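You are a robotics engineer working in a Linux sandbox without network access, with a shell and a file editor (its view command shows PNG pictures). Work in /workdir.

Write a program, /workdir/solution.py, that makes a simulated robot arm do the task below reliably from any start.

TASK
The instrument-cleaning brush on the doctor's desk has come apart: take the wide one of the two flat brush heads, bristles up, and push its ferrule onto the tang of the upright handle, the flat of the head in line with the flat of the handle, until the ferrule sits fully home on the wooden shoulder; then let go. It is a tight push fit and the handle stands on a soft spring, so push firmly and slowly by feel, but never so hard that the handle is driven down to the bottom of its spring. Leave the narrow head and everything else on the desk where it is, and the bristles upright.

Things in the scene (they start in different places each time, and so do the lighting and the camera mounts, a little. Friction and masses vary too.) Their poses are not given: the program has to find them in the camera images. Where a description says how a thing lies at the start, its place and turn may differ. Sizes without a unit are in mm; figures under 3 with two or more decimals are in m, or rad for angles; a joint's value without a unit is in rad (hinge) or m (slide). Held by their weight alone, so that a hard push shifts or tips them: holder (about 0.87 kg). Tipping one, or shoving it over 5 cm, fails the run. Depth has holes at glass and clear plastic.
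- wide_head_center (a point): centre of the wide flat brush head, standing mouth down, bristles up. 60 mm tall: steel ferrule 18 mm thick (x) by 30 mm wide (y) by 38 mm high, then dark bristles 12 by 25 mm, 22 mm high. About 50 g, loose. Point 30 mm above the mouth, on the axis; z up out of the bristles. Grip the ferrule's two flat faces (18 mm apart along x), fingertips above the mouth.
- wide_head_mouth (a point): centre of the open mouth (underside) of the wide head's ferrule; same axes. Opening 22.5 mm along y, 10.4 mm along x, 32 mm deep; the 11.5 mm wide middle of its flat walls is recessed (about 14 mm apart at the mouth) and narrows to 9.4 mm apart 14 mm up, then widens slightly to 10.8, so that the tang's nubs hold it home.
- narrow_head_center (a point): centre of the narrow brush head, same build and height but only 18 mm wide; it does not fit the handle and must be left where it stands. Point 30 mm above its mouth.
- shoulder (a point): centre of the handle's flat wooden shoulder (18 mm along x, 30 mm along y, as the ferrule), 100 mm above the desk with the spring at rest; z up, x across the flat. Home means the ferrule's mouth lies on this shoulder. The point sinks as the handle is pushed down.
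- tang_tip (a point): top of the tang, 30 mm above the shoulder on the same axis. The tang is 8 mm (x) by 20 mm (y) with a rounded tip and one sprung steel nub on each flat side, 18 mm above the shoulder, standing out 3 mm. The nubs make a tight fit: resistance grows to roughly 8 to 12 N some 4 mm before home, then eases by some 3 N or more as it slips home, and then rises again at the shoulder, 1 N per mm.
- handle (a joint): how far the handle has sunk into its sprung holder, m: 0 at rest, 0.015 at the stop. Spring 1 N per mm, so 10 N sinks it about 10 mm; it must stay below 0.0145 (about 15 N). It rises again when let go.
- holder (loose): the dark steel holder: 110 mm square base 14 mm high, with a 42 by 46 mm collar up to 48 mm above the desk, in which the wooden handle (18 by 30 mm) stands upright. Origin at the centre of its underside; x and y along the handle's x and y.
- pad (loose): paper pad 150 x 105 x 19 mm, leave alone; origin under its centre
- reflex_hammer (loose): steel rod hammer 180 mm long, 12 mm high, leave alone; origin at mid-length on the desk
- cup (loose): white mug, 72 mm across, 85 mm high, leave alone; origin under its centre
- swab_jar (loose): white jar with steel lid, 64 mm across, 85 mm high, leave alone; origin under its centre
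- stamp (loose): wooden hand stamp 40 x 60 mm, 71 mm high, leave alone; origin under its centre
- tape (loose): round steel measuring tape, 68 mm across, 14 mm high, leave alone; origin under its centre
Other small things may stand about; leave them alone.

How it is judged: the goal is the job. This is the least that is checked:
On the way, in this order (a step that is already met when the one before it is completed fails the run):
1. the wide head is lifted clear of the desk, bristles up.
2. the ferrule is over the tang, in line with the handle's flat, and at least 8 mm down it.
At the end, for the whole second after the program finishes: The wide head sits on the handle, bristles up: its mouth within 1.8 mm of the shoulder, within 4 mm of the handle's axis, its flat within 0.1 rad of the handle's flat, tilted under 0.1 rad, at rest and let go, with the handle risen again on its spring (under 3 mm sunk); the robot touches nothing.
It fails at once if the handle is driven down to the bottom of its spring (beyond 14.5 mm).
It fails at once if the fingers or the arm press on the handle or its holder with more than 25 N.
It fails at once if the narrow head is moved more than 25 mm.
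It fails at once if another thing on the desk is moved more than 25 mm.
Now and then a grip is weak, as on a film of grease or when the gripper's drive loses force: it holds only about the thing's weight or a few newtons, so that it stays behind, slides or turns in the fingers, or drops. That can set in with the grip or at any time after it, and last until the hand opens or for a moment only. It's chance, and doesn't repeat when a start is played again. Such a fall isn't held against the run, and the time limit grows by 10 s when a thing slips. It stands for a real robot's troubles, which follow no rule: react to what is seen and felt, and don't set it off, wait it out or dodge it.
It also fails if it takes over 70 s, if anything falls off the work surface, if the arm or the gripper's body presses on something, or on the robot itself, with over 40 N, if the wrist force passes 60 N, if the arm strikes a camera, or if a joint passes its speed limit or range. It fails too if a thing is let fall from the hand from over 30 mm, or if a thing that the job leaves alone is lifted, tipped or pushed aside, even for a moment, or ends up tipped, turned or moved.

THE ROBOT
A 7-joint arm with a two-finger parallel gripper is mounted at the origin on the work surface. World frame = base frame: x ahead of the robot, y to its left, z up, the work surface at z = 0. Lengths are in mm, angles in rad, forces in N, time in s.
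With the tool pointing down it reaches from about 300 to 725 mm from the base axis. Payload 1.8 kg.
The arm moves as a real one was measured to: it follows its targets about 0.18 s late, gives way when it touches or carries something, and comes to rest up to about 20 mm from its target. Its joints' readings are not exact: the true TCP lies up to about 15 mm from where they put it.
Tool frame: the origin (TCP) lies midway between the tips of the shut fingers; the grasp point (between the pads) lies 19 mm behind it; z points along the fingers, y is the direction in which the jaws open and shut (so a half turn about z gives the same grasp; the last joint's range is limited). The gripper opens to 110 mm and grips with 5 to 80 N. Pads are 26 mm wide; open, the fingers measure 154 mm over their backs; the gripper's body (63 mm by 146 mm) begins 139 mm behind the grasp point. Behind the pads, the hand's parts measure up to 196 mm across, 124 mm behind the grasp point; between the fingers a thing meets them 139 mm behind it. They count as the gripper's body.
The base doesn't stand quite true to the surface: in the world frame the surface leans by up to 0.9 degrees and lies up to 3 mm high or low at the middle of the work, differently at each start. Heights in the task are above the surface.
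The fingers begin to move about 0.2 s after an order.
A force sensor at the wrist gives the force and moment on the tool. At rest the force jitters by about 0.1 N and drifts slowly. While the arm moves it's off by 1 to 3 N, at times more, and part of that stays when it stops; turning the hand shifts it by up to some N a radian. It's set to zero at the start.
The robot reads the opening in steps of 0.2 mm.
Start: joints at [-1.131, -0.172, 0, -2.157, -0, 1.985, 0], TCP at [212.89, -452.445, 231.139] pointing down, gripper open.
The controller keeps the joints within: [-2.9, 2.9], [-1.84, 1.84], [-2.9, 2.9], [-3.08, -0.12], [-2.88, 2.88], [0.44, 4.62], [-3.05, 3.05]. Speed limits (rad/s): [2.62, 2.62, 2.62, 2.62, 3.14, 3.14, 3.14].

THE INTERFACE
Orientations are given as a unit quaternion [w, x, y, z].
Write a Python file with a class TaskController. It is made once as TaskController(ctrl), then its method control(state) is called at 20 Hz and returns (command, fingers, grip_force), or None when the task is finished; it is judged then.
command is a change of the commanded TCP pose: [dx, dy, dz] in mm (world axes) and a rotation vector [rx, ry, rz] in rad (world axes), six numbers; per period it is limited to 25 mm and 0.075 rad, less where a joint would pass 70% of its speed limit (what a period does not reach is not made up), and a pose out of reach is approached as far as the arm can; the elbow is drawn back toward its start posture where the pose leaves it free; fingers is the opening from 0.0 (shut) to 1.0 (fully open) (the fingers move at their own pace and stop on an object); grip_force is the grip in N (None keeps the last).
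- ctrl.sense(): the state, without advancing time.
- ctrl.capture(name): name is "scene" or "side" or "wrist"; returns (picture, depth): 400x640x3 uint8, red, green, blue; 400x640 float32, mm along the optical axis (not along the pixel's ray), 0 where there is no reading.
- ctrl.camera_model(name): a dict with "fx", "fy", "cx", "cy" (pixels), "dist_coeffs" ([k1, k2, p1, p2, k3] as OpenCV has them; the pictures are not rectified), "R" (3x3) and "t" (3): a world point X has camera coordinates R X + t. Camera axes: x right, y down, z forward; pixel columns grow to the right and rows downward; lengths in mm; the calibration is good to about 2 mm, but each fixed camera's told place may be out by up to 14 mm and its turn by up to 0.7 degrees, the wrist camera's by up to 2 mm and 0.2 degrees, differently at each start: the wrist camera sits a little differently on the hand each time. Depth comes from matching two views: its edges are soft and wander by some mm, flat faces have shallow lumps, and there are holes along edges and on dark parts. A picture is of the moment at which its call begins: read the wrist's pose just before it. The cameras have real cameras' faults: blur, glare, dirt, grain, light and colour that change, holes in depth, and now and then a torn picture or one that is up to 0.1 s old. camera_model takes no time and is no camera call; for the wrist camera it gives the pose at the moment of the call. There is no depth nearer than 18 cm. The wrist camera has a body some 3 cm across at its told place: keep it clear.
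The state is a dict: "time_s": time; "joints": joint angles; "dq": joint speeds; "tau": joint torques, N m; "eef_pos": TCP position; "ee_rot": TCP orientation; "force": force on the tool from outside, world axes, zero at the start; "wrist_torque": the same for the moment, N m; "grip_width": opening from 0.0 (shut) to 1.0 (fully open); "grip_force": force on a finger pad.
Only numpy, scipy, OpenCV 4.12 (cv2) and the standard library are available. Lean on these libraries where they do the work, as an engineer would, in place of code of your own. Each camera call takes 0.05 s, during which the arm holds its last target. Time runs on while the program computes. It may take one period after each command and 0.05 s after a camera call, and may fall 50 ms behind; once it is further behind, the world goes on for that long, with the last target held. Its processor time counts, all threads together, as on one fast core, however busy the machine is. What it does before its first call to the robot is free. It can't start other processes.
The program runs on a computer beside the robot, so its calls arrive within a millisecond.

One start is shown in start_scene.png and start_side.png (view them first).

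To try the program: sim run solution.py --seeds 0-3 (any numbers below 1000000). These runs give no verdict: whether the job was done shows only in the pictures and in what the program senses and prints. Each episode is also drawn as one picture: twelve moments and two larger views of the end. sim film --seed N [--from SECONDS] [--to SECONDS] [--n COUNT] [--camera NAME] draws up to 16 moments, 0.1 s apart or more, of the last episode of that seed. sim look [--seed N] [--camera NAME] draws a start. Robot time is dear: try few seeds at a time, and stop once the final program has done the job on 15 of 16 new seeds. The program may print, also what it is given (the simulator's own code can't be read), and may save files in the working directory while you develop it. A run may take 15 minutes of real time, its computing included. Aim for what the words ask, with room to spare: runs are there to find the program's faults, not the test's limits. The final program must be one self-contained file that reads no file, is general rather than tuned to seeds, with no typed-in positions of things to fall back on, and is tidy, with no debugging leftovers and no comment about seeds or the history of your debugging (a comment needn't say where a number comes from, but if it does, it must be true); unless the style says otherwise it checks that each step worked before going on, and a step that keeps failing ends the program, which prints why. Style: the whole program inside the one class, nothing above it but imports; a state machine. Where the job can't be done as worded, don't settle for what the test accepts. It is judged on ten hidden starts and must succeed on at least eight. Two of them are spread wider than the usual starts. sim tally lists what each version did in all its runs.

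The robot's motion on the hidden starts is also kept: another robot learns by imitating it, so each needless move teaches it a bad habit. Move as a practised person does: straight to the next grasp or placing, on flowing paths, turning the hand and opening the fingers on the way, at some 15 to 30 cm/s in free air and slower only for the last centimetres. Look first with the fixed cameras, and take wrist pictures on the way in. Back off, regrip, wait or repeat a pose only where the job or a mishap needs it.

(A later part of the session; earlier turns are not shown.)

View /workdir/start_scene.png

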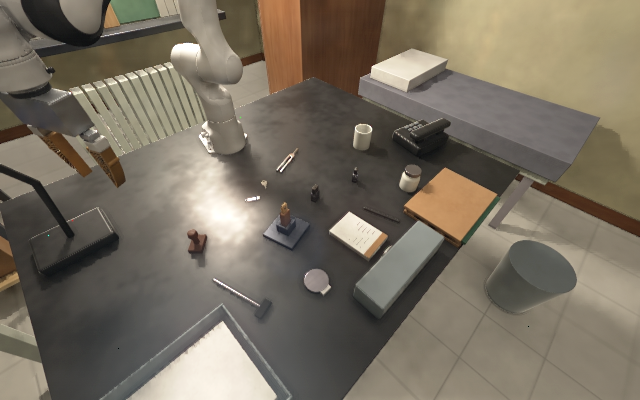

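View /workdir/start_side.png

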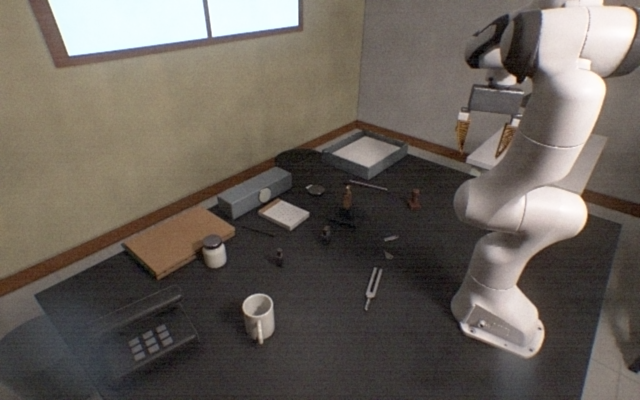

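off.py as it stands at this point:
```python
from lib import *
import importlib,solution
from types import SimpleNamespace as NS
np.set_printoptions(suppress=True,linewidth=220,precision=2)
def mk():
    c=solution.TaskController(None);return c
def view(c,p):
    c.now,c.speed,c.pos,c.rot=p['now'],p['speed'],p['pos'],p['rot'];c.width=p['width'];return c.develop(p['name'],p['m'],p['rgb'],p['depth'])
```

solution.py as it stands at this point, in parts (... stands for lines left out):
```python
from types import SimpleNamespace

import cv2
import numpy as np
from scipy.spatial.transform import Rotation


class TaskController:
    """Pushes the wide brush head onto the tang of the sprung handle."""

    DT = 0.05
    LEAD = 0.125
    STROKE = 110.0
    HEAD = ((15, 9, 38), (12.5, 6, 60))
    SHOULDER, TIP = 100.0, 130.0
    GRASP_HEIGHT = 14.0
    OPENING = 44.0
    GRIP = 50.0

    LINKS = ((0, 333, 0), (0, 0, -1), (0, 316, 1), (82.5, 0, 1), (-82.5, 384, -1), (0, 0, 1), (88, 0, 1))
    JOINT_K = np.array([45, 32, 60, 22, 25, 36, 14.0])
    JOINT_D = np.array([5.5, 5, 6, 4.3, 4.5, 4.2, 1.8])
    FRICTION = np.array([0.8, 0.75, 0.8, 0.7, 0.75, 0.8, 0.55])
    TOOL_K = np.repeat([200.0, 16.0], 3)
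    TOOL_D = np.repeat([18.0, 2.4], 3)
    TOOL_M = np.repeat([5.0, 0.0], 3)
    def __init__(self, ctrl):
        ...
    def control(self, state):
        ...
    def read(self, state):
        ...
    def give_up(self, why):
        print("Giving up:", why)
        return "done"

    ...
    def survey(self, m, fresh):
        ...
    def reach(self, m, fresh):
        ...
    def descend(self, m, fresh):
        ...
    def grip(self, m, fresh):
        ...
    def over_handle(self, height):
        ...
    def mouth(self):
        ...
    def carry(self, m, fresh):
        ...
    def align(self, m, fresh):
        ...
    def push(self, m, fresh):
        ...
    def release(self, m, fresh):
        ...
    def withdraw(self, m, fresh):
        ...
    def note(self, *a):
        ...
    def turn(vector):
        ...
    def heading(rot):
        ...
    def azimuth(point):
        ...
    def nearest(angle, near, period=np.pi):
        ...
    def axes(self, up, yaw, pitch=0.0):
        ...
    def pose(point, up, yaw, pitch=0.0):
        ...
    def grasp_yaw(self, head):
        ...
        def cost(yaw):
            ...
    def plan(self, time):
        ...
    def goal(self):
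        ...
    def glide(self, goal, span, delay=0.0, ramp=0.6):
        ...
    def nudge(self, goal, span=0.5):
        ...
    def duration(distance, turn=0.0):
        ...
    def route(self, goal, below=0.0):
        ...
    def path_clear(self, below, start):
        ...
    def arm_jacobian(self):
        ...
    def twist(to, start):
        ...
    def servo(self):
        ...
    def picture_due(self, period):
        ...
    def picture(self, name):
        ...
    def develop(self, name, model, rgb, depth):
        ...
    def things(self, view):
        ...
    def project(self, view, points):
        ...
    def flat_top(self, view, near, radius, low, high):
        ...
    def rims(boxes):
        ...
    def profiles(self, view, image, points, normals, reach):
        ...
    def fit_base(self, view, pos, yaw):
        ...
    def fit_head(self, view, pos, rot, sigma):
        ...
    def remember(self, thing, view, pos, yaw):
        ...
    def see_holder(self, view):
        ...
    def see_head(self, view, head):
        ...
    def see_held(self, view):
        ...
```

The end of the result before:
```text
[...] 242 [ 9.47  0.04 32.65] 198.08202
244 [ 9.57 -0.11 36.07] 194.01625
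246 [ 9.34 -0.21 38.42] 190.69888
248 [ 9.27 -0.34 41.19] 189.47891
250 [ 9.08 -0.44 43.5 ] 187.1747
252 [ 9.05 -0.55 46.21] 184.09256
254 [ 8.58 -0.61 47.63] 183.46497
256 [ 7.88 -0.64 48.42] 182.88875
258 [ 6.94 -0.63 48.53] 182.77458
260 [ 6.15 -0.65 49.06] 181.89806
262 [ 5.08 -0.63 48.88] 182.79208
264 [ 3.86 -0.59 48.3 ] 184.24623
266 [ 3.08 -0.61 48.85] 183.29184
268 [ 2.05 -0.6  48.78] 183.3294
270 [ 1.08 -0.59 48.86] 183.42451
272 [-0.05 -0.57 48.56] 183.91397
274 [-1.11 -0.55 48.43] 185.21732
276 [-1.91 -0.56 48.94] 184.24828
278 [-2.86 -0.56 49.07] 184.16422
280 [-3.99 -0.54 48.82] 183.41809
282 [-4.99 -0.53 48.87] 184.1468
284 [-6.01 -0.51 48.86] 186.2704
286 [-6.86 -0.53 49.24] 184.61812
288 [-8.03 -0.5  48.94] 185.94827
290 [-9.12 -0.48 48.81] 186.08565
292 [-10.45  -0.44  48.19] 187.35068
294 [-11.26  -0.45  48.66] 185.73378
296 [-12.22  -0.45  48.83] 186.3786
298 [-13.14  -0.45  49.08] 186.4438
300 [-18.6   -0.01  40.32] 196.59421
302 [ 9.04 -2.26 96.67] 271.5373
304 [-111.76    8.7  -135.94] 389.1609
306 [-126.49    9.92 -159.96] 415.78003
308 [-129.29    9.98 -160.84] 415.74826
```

```bash
cd /workdir; cp solution.py v1_solution.py; cat > solution.py <<'E'
from types import SimpleNamespace

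import cv2
import numpy as np
from scipy.optimize import least_squares
from scipy.spatial.transform import Rotation


class TaskController:
    """Pushes the wide brush head onto the tang of the sprung handle.

    A state machine. Each state is a method that returns the next state's name, or None to stay:

        survey -> reach -> descend -> grip -> carry -> align -> push -> release -> withdraw
        after mishaps:  back_off (missed the tang),  search -> examine (head lost),
                        lean -> stand -> let_go (head fallen over, or turned in the fingers)

    Units are mm, rad, N and s. The frames of the hand, the head and the holder all have x along the
    wide side, y across the flat and z up; the hand's is the tool frame turned over about x.
    A planned pose is [x, y, z, lean of the desk's normal in x, in y, yaw, pitch].
    """

    DT = 0.05
    LEAD = 0.135                    # commands are sent this long before the arm is due there
    STROKE = 110.0
    OPENING = 44.0
    GRIP = 50.0
    GRASP_HEIGHT = 16.0             # fingertips above the mouth
    HEAD_HEIGHT = 60.0
    HEAD_WEIGHT = 0.5
    SHOULDER, TIP = 100.0, 130.0    # above the desk, spring at rest
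    SPRING = 1.0                    # N per mm
    MAX_PUSH = 13.3
    MAX_TRIES = 5
    TIME_LIMIT = 66.0

    # The arm: links as (a, d, quarter turns of twist), and an approximate model of its soft drives in SI units.
    LINKS = ((0, 333, 0), (0, 0, -1), (0, 316, 1), (82.5, 0, 1), (-82.5, 384, -1), (0, 0, 1), (88, 0, 1))
    TOOL_LENGTH = 348.3
    JOINT_RANGE = np.array([[-2.9, -1.84, -2.9, -3.08, -2.88, 0.44, -3.05], [2.9, 1.84, 2.9, -0.12, 2.88, 4.62, 3.05]])
    JOINT_STIFFNESS = np.array([35, 38, 55, 23, 30, 36, 9.0])
    JOINT_DAMPING = np.array([4.0, 5.5, 5.7, 4.7, 3.1, 3.0, 0.9])
    JOINT_FRICTION = np.array([0.3, 0.67, 0.54, 0.77, 0.85, 0.8, 0.33])
    JOINT_BIAS = np.array([0.25, 0.62, 0, -0.8, 0, 0.24, 0])
    TOOL_STIFFNESS = np.repeat([195.0, 13.0], 3)
    TOOL_DAMPING = np.repeat([12.0, 1.6], 3)

    def __init__(self, ctrl):
        self.ctrl = ctrl
        self.state, self.memo = "survey", None
        self.tries = {}
        self.opening = self.STROKE
        self.holder = self.head = self.held = None
        self.candidates = []
        self.on_tang = False
        self.seated = False
        self.aim_offset = np.zeros(3)
        self.force_zero = np.zeros(3)
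        self.finger_middle = []
        self.rays = {}
        self.next_picture = 0.0
        self.origin = None              # the plan is origin + overlapping moves + a steady creep
        self.moves = []
        self.creep = np.zeros(7)
        self.integral = np.zeros(6)
        self.load = np.zeros(3)         # smoothed contact force while on the tang
        self.guided = False             # whether the tang, not the plan, sets the sideways position
        self.now = 0.0

    def control(self, state):
        self.read(state)
        if self.origin is None:
            self.origin = np.r_[self.pos, 0, 0, self.azimuth(self.rot[:, 0]), 0]
            self.sent = (self.pos, self.rot)
        if self.now > self.TIME_LIMIT:
            self.state = self.give_up("out of time in state " + self.state)
        while self.state != "done":
            fresh = self.memo is None
            if fresh:
                self.memo = SimpleNamespace(start=self.now)
            following = getattr(self, self.state)(self.memo, fresh)
            if following is None:
                return self.servo(), self.opening / self.STROKE, self.GRIP
            self.state, self.memo = following, None
        return None

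    def read(self, state):
        if self.origin is not None:
            self.origin = self.origin + self.creep * (state["time_s"] - self.now)
        self.now = state["time_s"]
        self.joints = np.array(state["joints"])
        self.pos = np.array(state["eef_pos"])
        self.rot = Rotation.from_quat(state["ee_rot"], scalar_first=True).as_matrix() * [1, -1, -1]
        self.force = np.array(state["force"])
        self.width = state["grip_width"] * self.STROKE
        self.jacobian = self.kinematics(self.joints)[2]
        self.velocity = self.jacobian @ state["dq"]
        self.speed = 1000 * np.linalg.norm(self.velocity[:3])

    @staticmethod
    def give_up(why):
        print("Giving up:", why)
        return "done"

    def retry(self, state, why):
        """Goes to a recovery state, unless the same trouble keeps coming back."""
        self.tries[why] = self.tries.get(why, 0) + 1
        if self.tries[why] > self.MAX_TRIES:
            return self.give_up(why + ", time after time")
        print("%.1f s: %s" % (self.now, why))
        return state

    def note(self, *a):
        pass

    # ------------------------------------------------------------------ states of the job

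    def survey(self, m, fresh):
        """Finds the handle and whatever may be a brush head with the fixed cameras."""
        self.background = {name: self.picture(name) for name in ("scene", "side")}
        things = [thing for view in self.background.values() if view for thing in self.things(view)]
        handles = [t for t in things if 95 < t.top < 142 and t.size < 90 and t.crown < 40]
        heads = [t for t in things if 42 < t.top < 67 and t.size < 55]
        if not handles or not heads:
            return self.retry("survey", "the handle or the heads are not to be seen")
        self.holder = self.landmark(max(handles, key=lambda t: t.top).foot)
        groups = []
        for thing in heads:
            group = next((g for g in groups if np.linalg.norm(g[0].foot - thing.foot) < 40), None)
            if group:
                group.append(thing)
            else:
                groups.append([thing])
        taller = [t.foot for t in things if t.top >= 67]
        groups.sort(key=lambda g: (any(np.linalg.norm(g[0].foot - foot) < 35 for foot in taller),
                                   -len(g), -np.mean([t.area for t in g])))
        self.candidates = [self.landmark(np.mean([t.foot for t in g], axis=0)) for g in groups]
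        self.obstacles = np.vstack([t.cloud for t in things])
        return "reach"

    def reach(self, m, fresh):
        """Flies to the likeliest head, while wrist pictures tell which one is wide and how it is turned."""
        if fresh:
            m.aim = None
        elif view := self.glance(0.3):
            self.see_holder(view)
            for candidate in self.candidates:
                self.see_head(view, candidate)
        self.candidates = [c for c in self.candidates if len(c.lengths) < 3 or self.is_wide(c)]
        if not self.candidates:
            return self.retry("survey", "none of the heads is the wide one")
        self.head = head = max(self.candidates, key=lambda c: (self.is_wide(c), not c.lengths))
        wide = self.is_wide(head)
        if m.aim != (id(head), wide):
            m.aim = (id(head), wide)
            travel = head.pos - self.pos
            if wide:
                yaw = self.grasp_yaw(head)
            elif np.linalg.norm(travel[:2]) > 150:      # sideways on, the fingers don't hide what lies ahead
                yaw = self.nearest(self.azimuth(travel) - np.pi / 2, self.azimuth(head.pos) - 0.5)
            else:
                yaw = self.goal()[5]
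            self.route(self.above(head, 100, yaw), head.pos)
        goal = self.above(head, 100, self.nearest(head.yaw, self.goal()[5]) if wide else self.goal()[5])
        self.nudge(goal)
        if wide:
            self.opening = self.OPENING
            left = self.plan(self.now + 0.35) - goal
            if np.hypot(*left[:2]) < 15 and abs(left[5]) < 0.3 and abs(left[6]) < 0.1:
                self.spot = head.pos.copy()
                return "descend"
        elif self.time_to_go() < -1.2:
            self.candidates = [c for c in self.candidates if c is not head]

    def descend(self, m, fresh):
        """Lowers the open fingers around the ferrule."""
        head = self.head
        if not self.on_tang and (view := self.glance(0.2)):
            self.see_head(view, head)
        goal = self.above(head, self.GRASP_HEIGHT, self.nearest(head.yaw, self.goal()[5]))
        if fresh:
            m.force = self.force
            self.glide(goal, 0.14 * np.sqrt(np.linalg.norm((goal - self.goal())[:3]) + 10))
        self.nudge(goal, 0.4)
        if np.linalg.norm(self.force - m.force) > 10:
            return self.retry("withdraw" if self.on_tang else "search", "the fingers met something on the way down")
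        if np.linalg.norm(self.pos - goal[:3]) < (2 if self.on_tang else 4) and self.speed < 50:
            return "grip"
        if self.now - m.start > 5:
            return self.give_up("the head is out of reach")

    def grip(self, m, fresh):
        """Shuts the fingers and checks that they have stopped on the ferrule's flats."""
        if fresh:
            self.opening = 0.0
            m.width, m.forces = self.width, []
        if self.width > 24 or fresh:
            m.forces.append(self.force)
        shut = abs(self.width - m.width) < 0.25 and self.now - m.start > (0.3 if self.width < 21 else 1.2)
        m.width = self.width
        if not shut:
            return None
        if not 13 < self.width < 21:
            return self.retry("release" if self.on_tang else "search", "the grip missed the flats")
        pos = self.rot.T @ (self.head.pos - self.pos)
        self.held = SimpleNamespace(pos=pos * [1, 0, 1], pitch=0.0, fixes=[], unseen=0)
        if self.on_tang:
            self.force_zero = np.median(m.forces, axis=0) - [0, 0, self.HEAD_WEIGHT]
            self.see_held(self.picture("wrist"))
            return "push"
        return "carry"

    def carry(self, m, fresh):
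        """Lifts the head and takes it over the tang, watching both on the way."""
        if fresh:
            self.next_picture = self.now + 0.2
            self.route(self.over_handle(self.TIP + 28), self.head.pos, below=self.GRASP_HEIGHT, pause=0.5)
        if view := self.glance(0.25):
            self.see_held(view)
            self.see_holder(view)
            mouth = view.hand[0] + view.hand[1] @ self.held.pos
            if mouth[2] < self.head.pos[2] + 4 and self.held.pos[2] < -self.GRASP_HEIGHT - 7:
                return self.retry("search", "the head stayed behind")
        if trouble := self.grip_trouble():
            return trouble
        goal = self.over_handle(self.TIP + 28)
        self.nudge(goal)
        left = self.plan(self.now + 0.3) - goal
        if self.holder.yaw is not None and np.hypot(*left[:2]) < 10 and abs(left[5]) < 0.15:
            return "align"
        if self.time_to_go() < -2:
            return self.give_up("the holder is not to be seen")

    def align(self, m, fresh):
        """Sinks toward the tang as fast as the mouth comes into line with it."""
        if fresh:
            m.forces = []
        if view := self.glance(0.2):
            self.see_held(view)
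            self.see_holder(view)
        if trouble := self.grip_trouble():
            return trouble
        goal = self.over_handle(self.mouth()[2])
        goal[2] = self.goal()[2]
        self.nudge(goal, 0.3)
        mouth = self.mouth() - self.aim_offset
        gap = mouth[2] - self.TIP
        seen = len(self.holder.fixes) >= 3 and self.holder.fixes[-2][0] > m.start
        lined_up = seen and np.hypot(*mouth[:2]) < 0.9 + 0.15 * max(gap - 2, 0) + 0.3 * max(self.now - m.start - 2, 0)
        self.sink(min(14 + 1.5 * gap if lined_up else 2.2 * (gap - 3), 45))
        m.forces.append(self.force)
        if lined_up and gap < 2.5:
            self.force_zero = np.median(m.forces[-8:], axis=0)
            return "push"
        if self.now - m.start > 8:
            return self.give_up("the mouth does not come into line with the tang")

    def push(self, m, fresh):
        """Pushes by feel: past the nubs' peak, through the easing, until the shoulder bears."""
        if fresh:
            m.grasp = self.held.pos[2]
            m.peak, m.trough, m.last, m.bearing = 0.0, None, 0.0, 0
        if view := self.glance(0.35 if m.peak < 7 else 0.6):
            self.see_held(view)
        self.feel()
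        raw = (self.force - self.force_zero) @ self.holder.up
        force, m.last = (raw + m.last) / 2, raw
        height = self.mouth()[2]
        gap = height - self.SHOULDER + force / self.SPRING      # mouth above the sinking shoulder
        self.note("push", self.mouth().round(1), (self.force - self.force_zero).round(1), round(gap, 1), self.width)
        if gap < 23:
            self.on_tang = self.guided = True
        if not self.on_tang:
            self.creep[:2] = 4 * (self.load[:2] - np.clip(self.load[:2], -0.8, 0.8))
            if force > 4.5:
                return self.retry("back_off", "the mouth caught on the tang's tip")
            if self.width < 7:
                return self.retry("search", "the head was dropped")
        else:
            self.creep[:2] = 0
            slipped = self.held.unseen >= 2 or self.held.pos[2] > m.grasp + 3.5 or gap < -4 or self.width < 7
            poor_hold = gap < 17 and (self.held.pos[2] < -27 or abs(self.held.pitch) > 0.15)
            if slipped or poor_hold:
                return self.retry("release", "the head slid in the fingers")
        m.peak = max(m.peak, force)
        if m.trough is not None or m.peak > 5.5 and force < m.peak - 1.3 and gap < 6:
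            m.trough = min(force, m.trough or force)
        past_nubs = gap < (3.0 if m.trough is not None else 1.2)
        m.bearing = m.bearing + 1 if past_nubs and force > max(7.0, (m.trough or 9.0) + 1.0) else 0
        if m.bearing >= 2:
            self.seated = True
            return "release"
        if force > self.MAX_PUSH or height < self.SHOULDER - self.MAX_PUSH / self.SPRING:
            self.seated = gap < 3.0
            return "release"
        if self.now - m.start > 12:
            return self.retry("release", "the push makes no headway")
        self.sink(5 if m.trough is not None else np.clip(2.6 * (self.MAX_PUSH + 0.5 - force), 3, 18 if self.on_tang else 14))

    def release(self, m, fresh):
        """Lets the spring up most of the way, then opens the fingers."""
        self.feel()
        if fresh:
            self.creep[:] = 0
            rise = np.clip(self.load[2] / self.SPRING - 3, 0, 11)
            goal = self.goal()
            goal[2] = self.pos[2] + rise
            self.glide(goal, 0.7)
            m.wait = 0.035 * rise
        self.note("rel", self.pos.round(1), (self.force - self.force_zero).round(1), self.width)
        if self.now - m.start >= m.wait or self.load[2] < 4:
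            self.opening = self.OPENING
        if self.width > 21 and self.opening:
            self.held = None
            self.guided = False
            return "withdraw"
        if self.now - m.start > 3:
            return self.give_up("the fingers do not open")

    def withdraw(self, m, fresh):
        """Rises from the head and looks whether it sits home; if not, it is taken again where it is."""
        self.load *= 0.3
        holder = self.holder
        if fresh:
            m.tops, m.looks = [], 0
            height = self.SHOULDER + self.HEAD_HEIGHT + 25 if self.seated else self.TIP + 8
            self.glide(self.above(holder, height, self.nearest(holder.yaw, self.goal()[5])), 1.0 if self.seated else 0.7)
        if self.time_to_go() < 0.2 and (view := self.glance(0.1)):
            m.looks += 1
            m.tops += filter(None, [self.see_on_tang(view)])
        if len(m.tops) < 2:
            if m.looks > 5:
                self.on_tang = self.seated = False
                return self.retry("search", "the head is not on the handle")
            return None
        proud = np.mean([top.height for top in m.tops]) - self.HEAD_HEIGHT - self.SHOULDER
        self.note("proud", proud)
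        if proud < 2.5:
            if not self.seated:
                self.seated = True
                return "withdraw"
            if self.time_to_go() < -0.1:
                print("The wide head sits home on the handle.")
                return "done"
            return None
        self.seated = False
        self.head.pos = m.tops[-1].pos + (self.SHOULDER + proud) * holder.up
        self.head.up, self.head.yaw = holder.up, holder.yaw
        return self.retry("descend", "the head is not home yet")

    # ------------------------------------------------------------------ states after mishaps

    def grip_trouble(self):
        """The recovery that a head carried through free air calls for, if any."""
        if self.width < 7:
            return self.retry("search", "the head was dropped")
        if self.held.unseen >= 4 or abs(self.held.pitch) > 0.3:
            return self.retry("stand", "the head turned in the fingers")
        return None

    def back_off(self, m, fresh):
        """Lifts the mouth off the tang's tip and shifts the aim, the way the tip pushed if it did."""
        if fresh:
            self.creep[:] = 0
            side = (self.load @ self.holder_axes())[:2]
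            if np.linalg.norm(side) > 1.2:
                self.aim_offset[:2] = self.mouth()[:2] + 1.5 * side / np.linalg.norm(side)
            else:
                around = ((2.5, 0), (-2.5, 0), (0, 2.5), (0, -2.5))
                self.aim_offset[:2] = around[(max(self.tries.values()) - 1) % 4]
            goal = self.goal()
            goal[2] = self.over_handle(self.TIP + 7)[2]
            self.glide(goal, 0.6)
        self.feel()
        if self.time_to_go() < 0:
            self.load[:] = 0
            return "align"

    def search(self, m, fresh):
        """Stops, opens the hand and finds with the fixed cameras where the head has got to."""
        if fresh:
            self.halt()
            self.opening = self.OPENING if self.pos[2] < 90 else self.STROKE
            self.held = None
            self.load[:] = 0
            m.rising = False
        if not m.rising and self.width > 26:
            m.rising = True
            goal = self.goal()
            goal[2] = max(goal[2], self.spot[2] + 85)
            self.glide(goal, 0.7)
        if not m.rising or self.time_to_go() > 0 or self.now - m.start < 0.6:
            return None
        view = self.picture("wrist")
        if view and (top := self.standing_top(view, self.head.pos)) and top.size[0] > 20:
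            self.candidates = [self.landmark(top.pos)]
            self.see_head(view, self.candidates[0])
            return "reach"
        self.places = self.changes() + [self.head.pos, np.r_[self.pos[:2], self.spot[2]]]
        return "examine"

    def examine(self, m, fresh):
        """Looks down on the next likely place to learn whether the head stands or lies there."""
        if fresh:
            if not self.places:
                return self.retry("search", "the head is not to be found")
            m.place, m.finds, m.looks = self.places.pop(0), [], 0
            self.opening = self.STROKE
            yaw = self.goal()[5]
            self.route(self.pose(m.place + self.axes(self.holder.up, yaw) @ [-35, 0, 165], self.holder.up, yaw), m.place)
        if self.time_to_go() < 0.2 and (view := self.glance(0.15)):
            m.looks += 1
            m.finds += filter(None, [self.see_fallen(view, m.place)])
        if len(m.finds) >= 2:
            find = m.finds[-1]
            if find.across is None:
                self.candidates = [self.landmark(find.pos)]
                self.candidates[0].support = find.support
                return "reach"
            self.fallen = find
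            return "lean"
        if m.looks > 4:
            return "examine"

    def lean(self, m, fresh):
        """Takes the lying head by its ferrule with the hand leaning toward the bristles."""
        if fresh:
            grasp = self.leaning_grasp()
            if grasp is None:
                return self.give_up("the fallen head lies where it cannot be picked up")
            m.goal, m.phase = grasp, "approach"
            self.opening = self.fallen.across + 24
            hover = grasp + [0, 0, 70, 0, 0, 0, 0]
            self.route(hover, self.fallen.pos, pause=0.0)
        if m.phase == "approach" and self.time_to_go() < 0.1:
            if (view := self.picture("wrist")) and (find := self.see_fallen(view, self.fallen.pos)) and find.across:
                shift = find.pos - self.fallen.pos
                m.goal[:3] += shift
                self.fallen.pos = find.pos
            self.glide(m.goal, 1.3)
            m.phase = "lower"
        elif m.phase == "lower" and self.time_to_go() < -0.1:
            self.opening = 0.0
            m.phase, m.shut = "shut", self.now
        elif m.phase == "shut" and self.now - m.shut > 0.7:
            if abs(self.width - self.fallen.across + 2) > 4:
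                return self.retry("search", "the grip missed the fallen head")
            way = np.sign(m.goal[6])
            self.held = SimpleNamespace(pos=self.rot.T @ (self.fallen.mouth() - self.pos) * [1, 0, 1],
                                        pitch=way * np.pi / 2 - m.goal[6], fixes=[], unseen=0)
            return "stand"

    def stand(self, m, fresh):
        """Sets the head down upright on the spot it came from, however it sits in the fingers."""
        if fresh:
            self.halt()
            m.goal = self.standing_pose(self.held.pos, self.held.pitch, self.joints, self.goal())
            if m.goal is None:
                return self.give_up("there is no room to stand the head up")
            m.phase = "lift"
            goal = self.goal()
            goal[2] = max(goal[2], self.spot[2] + 175)
            self.glide(goal, self.duration(goal[2] - self.goal()[2]))
        if self.width < 7:
            return self.retry("search", "the head was dropped")
        if m.phase == "lift" and self.time_to_go() < 0.4:
            goal = m.goal.copy()
            goal[2] = self.goal()[2]
            change = goal - self.goal()
            self.glide(goal, self.duration(np.linalg.norm(change[:3]), 1.6 * np.linalg.norm(change[5:])))
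            m.phase = "cross"
        elif m.phase == "cross" and self.time_to_go() < 0.2:
            m.phase = "lower"
            if view := self.picture("wrist"):       # the desk as the hand now sees it
                m.goal[2] += (view.level - self.spot @ view.up)
                m.goal[3:5] = view.up[:2]
            self.glide(m.goal + [0, 0, 10, 0, 0, 0, 0], self.duration(self.goal()[2] - m.goal[2]))
        elif m.phase == "lower" and self.time_to_go() < -0.2:
            m.phase, m.force = "touch", self.force
        elif m.phase == "touch":
            self.sink(12)
            if self.force[2] - m.force[2] > 2.0 or self.goal()[2] < m.goal[2] - 25:
                self.creep[:] = 0
                self.origin[2] += self.pos[2] - self.goal()[2]
                return "let_go"

    def let_go(self, m, fresh):
        """Opens the fingers around the standing head and rises clear of it."""
        if fresh:
            self.opening = self.width + 26
            self.head.pos = self.spot.copy()
            self.held = None
            m.rising = False
        if not m.rising and self.now - m.start > 0.45:
            m.rising = True
            self.glide(self.goal() + [0, 0, 90, 0, 0, 0, 0], 0.9)
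            goal = self.pose(self.spot + [0, 0, 150], self.head.up, self.goal()[5])
            self.glide(goal, self.duration(100, 1.5 * abs(self.goal()[6])), 0.6)
        if m.rising and self.time_to_go() < 0.2:
            return "search"

    # ------------------------------------------------------------------ geometry

    @staticmethod
    def turn(vector):
        return cv2.Rodrigues(np.array(vector, float))[0]

    @staticmethod
    def azimuth(vector):
        return float(np.arctan2(vector[1], vector[0]))

    @staticmethod
    def nearest(angle, near, period=np.pi):
        return near + (angle - near + period / 2) % period - period / 2

    @staticmethod
    def pose(point, up, yaw, pitch=0.0):
        return np.r_[point, up[:2], yaw, pitch]

    @staticmethod
    def landmark(pos):
        return SimpleNamespace(pos=np.array(pos, float), up=np.array([0, 0, 1.0]), yaw=None, support=0.0, fixes=[], lengths=[])

    @staticmethod
    def is_wide(head):
        """The wide head's bristles are 25 long, the narrow one's about 13."""
        return bool(head.lengths) and 19.5 < np.median(head.lengths[-5:]) < 31

    def axes(self, up, yaw, pitch=0.0):
        return self.turn([-up[1], up[0], 0]) @ self.turn([0, 0, yaw]) @ self.turn([0, pitch, 0])

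    def frame(self, pose):
        return pose[:3], self.axes(pose[3:5], pose[5], pose[6])

    def above(self, thing, height, yaw):
        return self.pose(thing.pos + height * thing.up, thing.up, yaw)

    def grasp_yaw(self, head):
        """Of the two ways round, the one that needs least turning, faces the holder and spares the last joint."""
        now, holder = self.goal()[5], self.holder

        def cost(yaw):
            then = yaw if holder.yaw is None else self.nearest(holder.yaw, yaw)
            twist = max(abs(yaw - self.azimuth(head.pos)), abs(then - self.azimuth(holder.pos)))
            facing = np.cos(yaw - self.azimuth(holder.pos - head.pos))
            return abs(yaw - now) - (0.5 if holder.yaw is None else 0.1) * facing + 20 * max(twist - 2.6, 0)

        return min(self.nearest(head.yaw, 0) + np.pi * np.array([-1, 0, 1]), key=cost)

    def handle_yaw(self):
        yaw, holder = self.goal()[5], self.holder
        if holder.yaw is None:
            return yaw
        yaw = self.nearest(holder.yaw, yaw)
        twist = yaw - self.azimuth(holder.pos)
        return yaw - np.pi * np.sign(twist) if abs(twist) > 2.8 else yaw

    def holder_axes(self):
        return self.axes(self.holder.up, self.handle_yaw())

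    def over_handle(self, height):
        """The hand's pose that holds the head upright on the handle's axis with its mouth at this height."""
        holder, held, yaw = self.holder, self.held, self.handle_yaw()
        mouth = holder.pos + self.holder_axes() @ (self.aim_offset + [0, 0, height])
        return self.pose(mouth - self.axes(holder.up, yaw, -held.pitch) @ held.pos, holder.up, yaw, -held.pitch)

    def mouth(self):
        """The held head's mouth in the holder's frame."""
        return (self.pos + self.rot @ self.held.pos - self.holder.pos) @ self.holder_axes()

    def kinematics(self, joints):
        """The hand's position and axes, and the Jacobian in m and rad."""
        frame, axes, origins = np.eye(4), [], []
        for (a, d, quarter), q in zip(self.LINKS, joints):
            c, s, ca, sa = np.cos(q), np.sin(q), 1 - abs(quarter), quarter
            frame = frame @ [[c, -s, 0, a], [s * ca, c * ca, -sa, -sa * d], [s * sa, c * sa, ca, ca * d], [0, 0, 0, 1]]
            axes.append(frame[:3, 2])
            origins.append(frame[:3, 3])
        tip = frame[:3, 3] + self.TOOL_LENGTH * frame[:3, 2]
        return tip, frame[:3, :3] * [1, -1, -1], np.vstack([np.cross(axes, tip - origins).T / 1000, np.transpose(axes)])

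    @staticmethod
    def twist(to, start):
        return np.r_[(to[0] - start[0]) / 1000, Rotation.from_matrix(to[1] @ start[1].T).as_rotvec()]

    # ------------------------------------------------------------------ planning for a fallen head

    def reachable(self, joints, start, goal):
        """The joints at the goal if the arm gets there within range and clear of singular postures, else None."""
        count = 4 + int(np.linalg.norm((goal - start)[:3]) / 60 + np.abs(goal - start)[5:].max() / 0.2)
        for share in np.minimum(np.arange(1, count + 3) / count, 1):
            pos, rot, J = self.kinematics(joints)
            inverse = np.linalg.pinv(J)
            if np.linalg.norm(inverse, 2) > 14:
                return None
            joints = joints + inverse @ self.twist(self.frame(start + share * (goal - start)), (pos, rot))
            joints -= 0.2 * joints[2] * (np.eye(7) - inverse @ J)[2]
            if np.any(joints < self.JOINT_RANGE[0] + 0.15) or np.any(joints > self.JOINT_RANGE[1] - 0.15):
                return None
        return joints

    def clearance(self, pose):
        """Least room between the things on the desk and a few balls that cover the hand, camera and wrist."""
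        balls = [(0, y, z, r) for z, r, span in ((35, 14, 28), (65, 15, 36), (100, 18, 42), (145, 32, 66), (185, 36, 45))
                 for y in (-span, 0, span)] + [(72, -9, 221, 30), (0, 0, 250, 50), (0, 0, 330, 60), (0, 0, 430, 80)]
        balls = np.array(balls, float)
        pos, rot = self.frame(pose)
        centres = balls[:, :3] @ rot.T + pos - [0, 0, self.spot[2]]
        points = self.obstacles[np.linalg.norm(self.obstacles[:, :2] - self.spot[:2], axis=1) > 35]
        offsets = centres[:, None] - points
        offsets[..., 2] = np.maximum(offsets[..., 2], 0)
        return min((np.linalg.norm(offsets, axis=2).min(1) - balls[:, 3]).min(), (centres[:, 2] - balls[:, 3]).min() + 10)

    def standing_pose(self, mouth, pitch, joints, start):
        """The hand's pose that stands the head on its old spot, with the least turn that leaves room."""
        up, high = self.head.up, np.eye(7)[2] * 150
        yaws = start[5] + 0.35 * np.array(sorted(range(-9, 10), key=abs))
        poses = [self.pose(self.spot - self.axes(up, yaw, -pitch) @ mouth, up, yaw, -pitch) for yaw in yaws]
        rooms = [self.clearance(pose) for pose in poses]
        for index in np.argsort(-np.minimum(rooms, 18), kind="stable"):
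            if rooms[index] > 3:
                over = self.reachable(joints, start, poses[index] + high)
                if over is not None and self.reachable(over, poses[index] + high, poses[index]) is not None:
                    return poses[index]
        return None

    def leaning_grasp(self):
        """A grasp on the lying ferrule from which a quarter turn of the hand stands the head up."""
        head, start, options = self.fallen, self.goal(), []
        for lean in (0.75, 0.6, 0.45, 0.3):
            for halves in range(-3, 4):
                yaw, way = head.yaw + np.pi * halves, 1 - 2 * (halves % 2)
                height = max(3 + 13 * np.sin(lean), head.thick / 2 - 4)
                point = head.pos + self.axes(head.up, head.yaw) @ [-16, 0, height]
                pose = self.pose(point, head.up, yaw, way * lean)
                room = self.clearance(pose)
                if abs(yaw - self.azimuth(point)) < 3.2 and room > 3:
                    options.append((abs(yaw - start[5]) - 4 * lean - 0.2 * min(room, 15), pose))
        for _, pose in sorted(options, key=lambda option: option[0]):
            joints = self.reachable(self.joints, start, pose)
            mouth = (head.mouth() - pose[:3]) @ self.frame(pose)[1]
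            pitch = np.sign(pose[6]) * np.pi / 2 - pose[6]
            if joints is not None and self.standing_pose(mouth, pitch, joints, pose) is not None:
                return pose
        return None

    # ------------------------------------------------------------------ motion

    def plan(self, time):
        """The planned pose at a time. Each move speeds up smoothly, cruises and slows down smoothly."""
        pose = self.origin + self.creep * (time - self.now)
        for start, span, ramp, change in self.moves:
            t = min(max(time - start, 0.0), span)
            a, b = min(t / ramp, 1.0), max(t - span + ramp, 0.0) / ramp
            pose += change * ((ramp * (a ** 3 - a ** 4 / 2 - b ** 3 + b ** 4 / 2) + max(t - ramp, 0.0)) / (span - ramp))
        return pose

    def goal(self):
        return self.origin + sum(move[3] for move in self.moves)

    def time_to_go(self):
        return self.arrival - self.now

    def glide(self, goal, span, delay=0.0):
        """Adds a move to the goal; it blends with those under way."""
        start = self.now + self.LEAD - self.DT + delay
        self.moves.append((start, span, min(0.65, span / 2), goal - self.goal()))
        self.arrival = max(move[0] + move[1] for move in self.moves)

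    def nudge(self, goal, span=0.5):
        """Blends in a correction of the goal."""
        change = goal - self.goal()
        size = np.linalg.norm(change[:3]) + 150 * np.linalg.norm(change[3:])
        if size > 0.1:
            arrival = self.arrival
            self.glide(goal, max(span, 0.13 * np.sqrt(size)))
            if size < 5:
                self.arrival = arrival

    def sink(self, speed):
        self.creep[2] += 0.5 * (-speed - self.creep[2])

    def halt(self):
        """Replaces the plan by a smooth stop."""
        time, ramp = self.now + self.LEAD - self.DT, 0.4
        pose = self.plan(time)
        rate = (pose - self.plan(time - 0.01)) / 0.01
        self.creep[:] = 0
        self.origin = pose - rate * (1 - ramp / 2)
        self.moves = [(time - 1, 1 + ramp, ramp, rate)]
        self.arrival = time + ramp

    @staticmethod
    def duration(distance, turn=0.0):
        cruise = max(distance / 270, turn / 1.1, 0.05)
        return cruise + 0.65 if cruise > 0.65 else 2 * np.sqrt(0.65 * cruise)

    def route(self, goal, own, below=0.0, pause=0.2):
        """One flowing move that rises early or sinks late enough to clear all things but the one at `own`."""
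        self.moves = kept = [move for move in self.moves if move[0] < self.now + self.LEAD]
        start = self.goal()
        change = goal - start
        across = self.duration(np.linalg.norm(change[:2]), np.hypot(change[5], 1.5 * change[6]))
        across = max([across] + [move[0] + move[1] - self.now - self.LEAD for move in kept])
        vertical = self.duration(abs(change[2]))
        lift = np.eye(7)[2] * change[2]
        points = self.obstacles[np.linalg.norm(self.obstacles[:, :2] - own[:2], axis=1) > 35]
        for wait in np.arange(0, 1.2, 0.15):
            self.moves = list(kept)
            if change[2] > 20:
                self.glide(start + lift, vertical)
                self.glide(goal, across, pause + wait)
            else:
                self.glide(goal - lift, across)
                sinking = max(vertical, 0.6 * across - wait)
                self.glide(goal, sinking, max(0.4 * across + wait if sinking > vertical else across - vertical + wait / 2, 0))
            path = np.array([self.plan(t)[:3] for t in np.arange(self.now, self.arrival, 0.1)])
            path = path[np.minimum(*(np.linalg.norm(path[:, :2] - end[:2], axis=1) for end in (start, goal))) > 12]
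            close = points[points[:, 2] > path[:, 2].min(initial=1e3) - own[2] - below - 15]
            near = np.linalg.norm(close[:, None, :2] - path[:, :2], axis=2) < 55
            if not np.any(near & (path[:, 2] - own[2] - below - close[:, 2:] < 15)):
                break

    def feel(self):
        self.load += 0.4 * (self.force - self.force_zero - self.load)

    def servo(self):
        """The command that makes the soft, sticky arm follow the plan: a model's feedforward plus feedback."""
        for move in [move for move in self.moves if move[0] + move[1] < self.now]:
            self.origin = self.origin + move[3]
        self.moves = [move for move in self.moves if move[0] + move[1] >= self.now]
        lead = self.LEAD + 0.02 * (self.now < self.next_picture < self.now + self.DT)     # a picture holds the target
        times = self.now + np.array([0, self.DT / 2, lead - 2 * self.DT, lead - self.DT, lead])
        due, soon, before, last, ahead = (self.frame(self.plan(t)) for t in times)
        error = self.twist(due, (self.pos, self.rot))
        rate_error = self.twist(soon, due) / (self.DT / 2) - self.velocity
        if self.guided:
            self.origin[:2] -= 0.5 * 1000 * error[:2]
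            self.integral[:2] += self.DT * 0.003 * (self.load[:2] - np.clip(self.load[:2], -0.3, 0.3))
            self.integral[:2] += 0.5 * error[:2]
            error[:2] = 0
        velocity = self.twist(ahead, last) / self.DT
        acceleration = (velocity - self.twist(last, before) / self.DT) / self.DT
        J = self.jacobian
        inverse = np.linalg.pinv(J)
        elbow = -0.67 * self.joints[2] * (np.eye(7) - inverse @ J)[2]
        wanted = inverse @ (velocity + 4 * (error + 0.06 * rate_error)) + elbow
        torque = self.JOINT_FRICTION * np.tanh(wanted / 0.013) - self.JOINT_BIAS + 0.12 * inverse @ acceleration
        torque += self.JOINT_DAMPING * (inverse @ velocity) + J.T @ (self.TOOL_DAMPING * velocity)
        torque -= 0.7 * max(self.load[2], 0) * J[2]
        stiffness = np.diag(self.JOINT_STIFFNESS) + J.T @ (self.TOOL_STIFFNESS[:, None] * J)
        limit = np.repeat([0.0013, 0.01], 3)
        self.integral += 4 * self.DT * np.clip(error, -limit, limit) / (1 + (np.linalg.norm(velocity[:3]) / 0.1) ** 2)
        self.integral = np.clip(self.integral, -15 * limit, 15 * limit)
        offset = J @ np.linalg.solve(stiffness, torque) + 0.65 * error + 0.075 * rate_error + self.integral
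        step = self.twist((ahead[0] + 1000 * offset[:3], self.turn(offset[3:]) @ ahead[1]), self.sent)
        step /= max(1, np.linalg.norm(step[:3]) / 0.0245, np.linalg.norm(step[3:]) / 0.074, np.abs(inverse @ step).max() / 0.085)
        step[:3] *= 1000
        self.sent = (self.sent[0] + step[:3], self.turn(step[3:]) @ self.sent[1])
        self.error = error
        return step

    # ------------------------------------------------------------------ pictures

    def glance(self, period):
        """A wrist picture if one is due, else None."""
        if self.now < self.next_picture:
            return None
        self.next_picture = self.now + period - 0.01
        return self.picture("wrist")

    def picture(self, name):
        self.read(self.ctrl.sense())
        model = self.ctrl.camera_model(name)
        view = self.develop(name, model, *self.ctrl.capture(name))
        self.read(self.ctrl.sense())
        return view

    def develop(self, name, model, rgb, depth):
        """Turns a picture into world points and heights above the desk; None if it shows no desk."""
        K = np.array([[model["fx"], 0, model["cx"]], [0, model["fy"], model["cy"]], [0, 0, 1]])
        dist, rot = np.array(model["dist_coeffs"]), np.array(model["R"])
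        if name not in self.rays:
            v, u = np.indices(depth.shape, np.float32)
            xy = cv2.undistortPoints(np.dstack([u, v]).reshape(-1, 1, 2), K, dist)
            self.rays[name] = np.dstack([xy.reshape(*depth.shape, 2), np.ones_like(u)])
        eye = -rot.T @ model["t"]
        points = cv2.transform(self.rays[name] * depth[..., None], np.c_[rot.T, eye])
        desk = points[::5, ::5][depth[::5, ::5] > 0].astype(float)
        desk = desk[(np.hypot(desk[:, 0], desk[:, 1]) < 800) & (desk[:, 0] > 150) & (abs(desk[:, 2]) < 60)]
        if len(desk) < 300:
            return None
        basis = np.c_[desk[:, :2], np.ones(len(desk))]
        plane = np.array([0, 0, np.percentile(desk[:, 2], 35)])
        for band in (12, 8, 5, 3, 2):
            on = abs(desk[:, 2] - basis @ plane) < band
            plane = np.linalg.lstsq(basis[on], desk[on, 2], rcond=None)[0]
        up = np.r_[-plane[:2], 1] / np.hypot(np.hypot(*plane[:2]), 1)
        level = plane[2] * up[2]
        if name != "wrist":     # the fixed cameras' depth is scaled so as to put the desk at z = 0 mid-way out
            middle = 500 * up[0]
            points = (eye + (points - eye) * (eye @ up - middle) / (eye @ up - level)).astype(np.float32)
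            level = middle
        height = points @ up.astype(np.float32) - np.float32(level)
        height[depth == 0] = np.nan
        filled = np.where(depth > 0, depth, cv2.morphologyEx(depth, cv2.MORPH_CLOSE, np.ones((5, 5))))
        return SimpleNamespace(K=K, dist=dist, rot=rot, eye=eye, rgb=rgb, depth=depth, points=points, height=height,
                               up=up, level=level, near=cv2.erode(filled, np.ones((3, 3))),
                               time=self.now, hand=(self.pos, self.rot))

    @staticmethod
    def project(view, points):
        local = (points.reshape(-1, 3) - view.eye) @ view.rot.T
        pixels = cv2.projectPoints(local, np.zeros(3), np.zeros(3), view.K, view.dist)[0]
        return pixels.reshape(points.shape[:-1] + (2,))

    @staticmethod
    def select(view, near, radius, low, high):
        """Mask of the pixels within a band of heights around a place."""
        mask = (view.height > low) & (view.height < high)
        mask[mask] = np.linalg.norm(view.points[mask][:, :2] - near[:2], axis=1) < radius
        return mask

    @staticmethod
    def feet(view, mask):
        return view.points[mask] - np.outer(view.height[mask], view.up)

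    # ------------------------------------------------------------------ fixed cameras

    def things(self, view):
        """The separate things that stand over 25 mm high within the arm's reach."""
        mask = self.select(view, np.zeros(2), 850, 25, 150) & (view.points[..., 0] > 150)
        points, heights = view.points[mask], view.height[mask]
        areas = (view.depth[mask] / view.K[0, 0]) ** 2
        cells = tuple(((points[:, :2] + 900) // 6).astype(int).T)
        grid = np.zeros((300, 300), np.uint8)
        grid[cells] = 1
        labels = cv2.connectedComponents(cv2.dilate(grid, np.ones((2, 2))))[1][cells]

        def span(cloud):
            return np.ptp(np.percentile(cloud[:, :2], [5, 95], axis=0), axis=0).max()

        found = []
        for label in np.flatnonzero(np.bincount(labels) >= 8):
            p, h = points[labels == label], heights[labels == label]
            top = np.sort(h)[-2]
            crown = p[h > top - 20]
            cloud = np.c_[p[:, :2], h][np.argsort(-h)]
            cloud = cloud[np.unique(cloud[:, :2] // 12, axis=0, return_index=True)[1]]
            found.append(SimpleNamespace(foot=np.r_[np.median(crown[:, :2], axis=0), np.median(p[:, 2] - h)], top=top,
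                                         size=span(p), crown=span(crown), area=areas[labels == label].sum(), cloud=cloud))
        return found

    def changes(self):
        """Places on the desk where something low has appeared since the survey, likeliest first."""
        places = []
        for name, before in self.background.items():
            view = self.picture(name)
            if not view or not before:
                continue
            risen = cv2.medianBlur(np.nan_to_num(view.height - before.height), 3) > 8
            count, labels = cv2.connectedComponents((risen & self.select(view, self.pos, 400, 8, 1000)).astype(np.uint8))
            for label in np.flatnonzero(np.bincount(labels.ravel())[1:] >= 12) + 1:
                blob = labels == label
                area = np.sum((view.depth[blob] / view.K[0, 0]) ** 2)
                if view.height[blob].max() < 85 and area < 4000:
                    places.append((area, np.median(self.feet(view, blob), axis=0)))
        places.sort(key=lambda p: -sum(area for area, other in places if np.linalg.norm(other - p[1]) < 40))
        distinct = []
        for _, place in places:
            if all(np.linalg.norm(place - other) > 40 for other in distinct):
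                distinct.append(place)
        return distinct[:2]

    # ------------------------------------------------------------------ wrist camera

    def flat_tops(self, view, near, radius, low, high):
        """The patches within a band of heights around a place, largest first."""
        band = self.select(view, near, radius, low, high)
        mask = cv2.morphologyEx(band.astype(np.uint8), cv2.MORPH_CLOSE, np.ones((3, 3)))
        _, labels, stats, _ = cv2.connectedComponentsWithStats(cv2.morphologyEx(mask, cv2.MORPH_OPEN, np.ones((3, 3))))
        for label in 1 + np.argsort(-stats[1:, cv2.CC_STAT_AREA])[:4]:
            blob = labels == label
            inside = blob & band
            if inside.sum() < 25:
                return
            feet = self.feet(view, inside)
            spread, directions = np.linalg.eigh(np.cov(feet[:, :2].T))
            ring = cv2.dilate(blob.astype(np.uint8), np.ones((9, 9))) > 0
            hidden = np.mean(view.near[ring] < view.depth[inside].min() - 25) > 0.04
            whole = not (hidden or ring[[0, -1]].any() or ring[:, [0, -1]].any())
            yield SimpleNamespace(pos=feet.mean(0), yaw=self.azimuth(directions[:, 1]), size=np.sqrt(12 * spread[::-1]),
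                                  height=np.median(view.height[inside]), whole=whole, feet=feet, heights=view.height[inside])

    def standing_top(self, view, near, support=0.0):
        """The top of a standing head's bristles, if it is in full view."""
        level = support + self.HEAD_HEIGHT
        tops = self.flat_tops(view, near, 45, level - 6, level + 6)
        return next((t for t in tops if t.whole and t.size[1] < 18 and abs(t.height - level) < 3), None)

    def remember(self, thing, view, pos, yaw):
        """Takes the median of the last three fixes, which outvotes a stale or torn picture."""
        yaw = yaw if thing.yaw is None else self.nearest(yaw, thing.yaw)
        thing.fixes.append((view.time, np.r_[pos, view.up, yaw]))
        fixes = [fix for time, fix in thing.fixes[-3:] if time > view.time - 1.5]
        best = np.median(fixes, axis=0) if len(fixes) == 3 else fixes[-1]
        thing.pos, thing.up, thing.yaw = best[:3], best[3:6], best[6]
        self.note("holder" if thing is self.holder else "head", round(self.speed), pos.round(1), view.up.round(4), round(yaw, 3))

    def see_head(self, view, head):
        if top := self.standing_top(view, head.pos, head.support):
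            head.lengths.append(top.size[0])
            self.note("top", top.size.round(1), top.height)
            self.remember(head, view, top.pos + head.support * view.up, top.yaw)

    def see_on_tang(self, view):
        """The top of the bristles of a head that is on the tang."""
        axis = self.holder.pos + 165 * self.holder.up
        heights = view.height[self.select(view, axis, 10, 145, 195)]
        if len(heights) < 60:
            return None
        level = np.median(heights)
        return next(self.flat_tops(view, axis, 19, level - 5, level + 5), None)

    def see_fallen(self, view, near):
        """The wide head standing, or lying on its flat or its edge, on the desk, the holder's base or the pad."""
        for support in (0.0, 14.0, 19.0):
            top = self.standing_top(view, near, support)
            if top and top.size[0] > 20:
                return SimpleNamespace(pos=top.pos, support=support, across=None)
            for thick, across in ((18, 30), (30, 18)):
                for top in self.flat_tops(view, near, 75, support + thick - 6.5, support + thick + 4):
                    if abs(top.size[0] - 58) > 8 or abs(top.size[1] - across + 2) > 6 or abs(top.height - support - thick + 1) > 3:
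                        continue
                    axis = self.axes(view.up, top.yaw)[:, 0]
                    along = (top.feet - top.pos) @ axis
                    ends = np.percentile(along, [2, 98])
                    bristles_ahead = np.median(top.heights[along > 14]) < np.median(top.heights[along < -14])
                    find = SimpleNamespace(pos=top.pos + ends.mean() * axis + support * view.up, up=view.up, thick=thick,
                                           across=across, yaw=self.nearest(top.yaw + np.pi * (not bristles_ahead), 0, 2 * np.pi))
                    find.mouth = lambda: find.pos + self.axes(find.up, find.yaw) @ [-self.HEAD_HEIGHT / 2, 0, find.thick / 2]
                    self.note("fallen", find, top.size)
                    return find
        return None

    def see_holder(self, view):
        """Fixes the handle's axis by the holder's square base, and at first sight tells its flat from its edge."""
        holder = self.holder
        if holder.yaw is not None:
            if fit := self.fit_base(view, holder.pos, holder.yaw):
                self.remember(holder, view, *fit)
            return
        handle = self.feet(view, self.select(view, holder.pos, 55, 65, 106))
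        if len(handle) < 60:
            return
        for yaw in (0, np.pi / 6, np.pi / 3):
            if fit := self.fit_base(view, np.median(handle, axis=0), yaw):
                x, y, _ = np.abs((handle - fit[0]) @ self.axes(view.up, fit[1])).T
                along, across = np.sum((abs(x - 14) < 2.5) & (y < 10)), np.sum((abs(y - 14) < 2.5) & (x < 10))
                self.note("flat", along, across)
                if max(along, across) > 3 * min(along, across) + 12:
                    self.remember(holder, view, fit[0], fit[1] + np.pi / 2 * (across > along))
                return

    def fit_base(self, view, pos, yaw):
        """Fits the base's outline to the step in height around it. Returns (position, yaw) or None."""
        normals = np.repeat([[1.0, 0, 0], [0, 1, 0], [-1, 0, 0], [0, -1, 0]], 48, axis=0)
        tangents = np.cross([0, 0, 1], normals)
        rim = 55 * normals + np.tile(np.linspace(-50, 50, 48), 4)[:, None] * tangents
        image = np.clip(view.height, 0, 14) / 14
        pos = pos - view.up * (pos @ view.up - view.level)
        for reach in (20, 12, 6, 4):
            rot = self.axes(view.up, yaw)
            rim[:, 2] = np.where(normals @ ((view.eye - pos) @ rot) > 55, 7, 14)    # mid-way up a side that is in view
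            points = rim @ rot.T + pos
            if np.any((points - view.eye) @ view.rot[2] < 100):
                return None
            pixels = self.project(view, points)
            gradient = self.project(view, points[:, None] + rot.T[:2]) - pixels[:, None]
            along = np.einsum("ni,nij->nj", tangents[:, :2], gradient)
            outward = along[:, ::-1] * [-1, 1] / np.linalg.norm(along, axis=1)[:, None]
            gain = np.einsum("nij,nj->ni", gradient, outward)
            sign = np.sign(np.sum(gain * normals[:, :2], axis=1))[:, None]
            grid = pixels[:, None] + (sign * outward)[:, None] * np.arange(-reach, reach + 0.1, 0.5)[:, None]
            steps = cv2.remap(image, grid.astype(np.float32), None, cv2.INTER_LINEAR, borderValue=np.nan)
            nearest = cv2.remap(view.near, pixels[None].astype(np.float32), None, cv2.INTER_NEAREST)[0]
            good = (nearest > (points - view.eye) @ view.rot[2] - 15) & (steps[:, 0] > 0.7) & (steps[:, -1] < 0.3)
            if (good @ np.abs(normals[:, :2])).min() < 14:
                return None
            offsets = (np.nan_to_num(steps, nan=0.5).sum(1) / 2 - reach + self.EDGE)[good]
            gain *= sign
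            J = np.c_[gain, rim[:, 0] * gain[:, 1] - rim[:, 1] * gain[:, 0]][good]
            weight = np.ones(len(offsets))
            for _ in range(4):
                fix = np.linalg.solve((J.T * weight) @ J + np.diag([0.05, 0.05, 50]), (J.T * weight) @ offsets)
                weight = 1 / (1 + ((offsets - J @ fix) / (0.5 + reach / 4)) ** 2)
            pos, yaw = pos + rot[:, :2] @ fix[:2], yaw + fix[2]
        self.dbg = (good.sum(), weight.mean(), [np.mean((offsets - J @ fix)[np.flatnonzero(good) // 48 == k]) if np.any(np.flatnonzero(good) // 48 == k) else np.nan for k in range(4)])
        return (pos, yaw) if weight.mean() > 0.7 and good.sum() > 55 else None

    EDGE = 0.3

    def see_held(self, view):
        """Measures how the head sits in the fingers, by fitting its side outline to the depth between them."""
        held = self.held
        if view is None:
            return
        pos, rot = view.hand
        self.see_fingers(view)
        held.pos[1] = np.median(self.finger_middle[-9:] or [0.0])
        window = np.s_[120:380, 260:330]
        points = (view.points[window][view.depth[window] > 0] - pos) @ rot
        points = points[(abs(points[:, 1] - held.pos[1]) < 3.5) & (abs(points[:, 0]) < 50) & (abs(points[:, 2] - 10) < 60)][::3, ::2]

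        def local(pose):
            c, s = np.cos(pose[2]), np.sin(pose[2])
            return ((points - pose[:2]) @ [[c, s], [-s, c]]).T

        def distance(pose):
            x, z = local(pose)
            return np.minimum(np.maximum(abs(x) - 15, abs(z - 19) - 19), np.maximum(abs(x) - 12.5, abs(z - 45) - 15))

        def fit(start):
            pose = least_squares(distance, start, loss="cauchy", f_scale=0.6, x_scale=[1, 1, 0.03], max_nfev=12, ftol=1e-3).x
            (x, z), on = local(pose), abs(distance(pose)) < 1.2
            top, side = np.sum(on & (z > 58) & (abs(x) < 11)), np.sum(on & (z < 56) & (z > 2))
            self.note("fit", pose.round(2), top, side, len(points))
            return pose if top > 35 and side > 15 and on.mean() > 0.6 else None

        found = None
        if len(points) > 60:
            found = fit(np.r_[held.pos[::2], held.pitch])
            summit = np.median(points[points[:, 1] > np.percentile(points[:, 1], 50)], axis=0)
            for pitch in (0, 0.4, -0.4, 0.8, -0.8):
                if found is None:
                    found = fit(np.r_[summit - self.HEAD_HEIGHT * np.array([np.sin(pitch), np.cos(pitch)]), pitch])
        if found is None:
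            held.unseen += 1
            return
        held.unseen = 0
        if held.fixes and np.any(abs(found - np.median(held.fixes, axis=0)) > [2.5, 2.0, 0.07]):
            held.fixes = []
        held.fixes.append(found)
        held.pos[0], held.pos[2], held.pitch = np.mean(held.fixes[-8:], axis=0)

    def see_fingers(self, view):
        """Measures where the camera sees the middle between the amber fingers, which is the head's mid-plane."""
        across = np.arange(-16, 16.1, 0.25)
        grid = np.stack(np.broadcast_arrays(13.0, across, np.arange(8.0, 26)[:, None]), axis=-1)
        pixels = self.project(view, grid @ view.hand[1].T + view.hand[0]).astype(np.float32)
        colour = cv2.remap(view.rgb, pixels, None, cv2.INTER_LINEAR).mean(0)
        amber = (colour[:, 0] - colour[:, 2]) / (colour.sum(1) + 15)
        gap, edges = np.median(amber[abs(across) < 4]), []
        for side in (across < 0, across > 0):
            rise = np.median(amber[side & (abs(across) > 11)]) - gap
            if rise < 0.06:
                return
            edges.append(0.25 * np.sum(np.clip(2 - 3 * (amber[side] - gap) / rise, 0, 1)))
        self.note("fingers", np.round(edges, 2))
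        if abs(sum(edges) - self.width) < 4:
            self.finger_middle.append((edges[1] - edges[0]) / 2)
E
cat > v4.py <<'E'
from off import *
import sys,time
log,P=load(sys.argv[1]);c=mk();c.note=lambda *a:print('    ',*a)
c.holder=c.landmark(P[2]['holder'][0])
for i,p in enumerate(P[2:],2):
    v=view(c,p);print(i,p['state'],p['now']);t=time.time()
    c.dbg=None;c.see_holder(v)
    if c.dbg: print('       ',c.dbg[:2],np.array(c.dbg[2]))
    if p['held']:
        if not c.held: c.held=NS(pos=p['held'][0].copy(),pitch=0.,fixes=[],unseen=0)
        c.see_held(v);print('     ',c.held.pos,round(time.time()-t,3))
print(c.see_on_tang(v).height)
E
OMP_NUM_THREADS=1 python3 v4.py 6459
```

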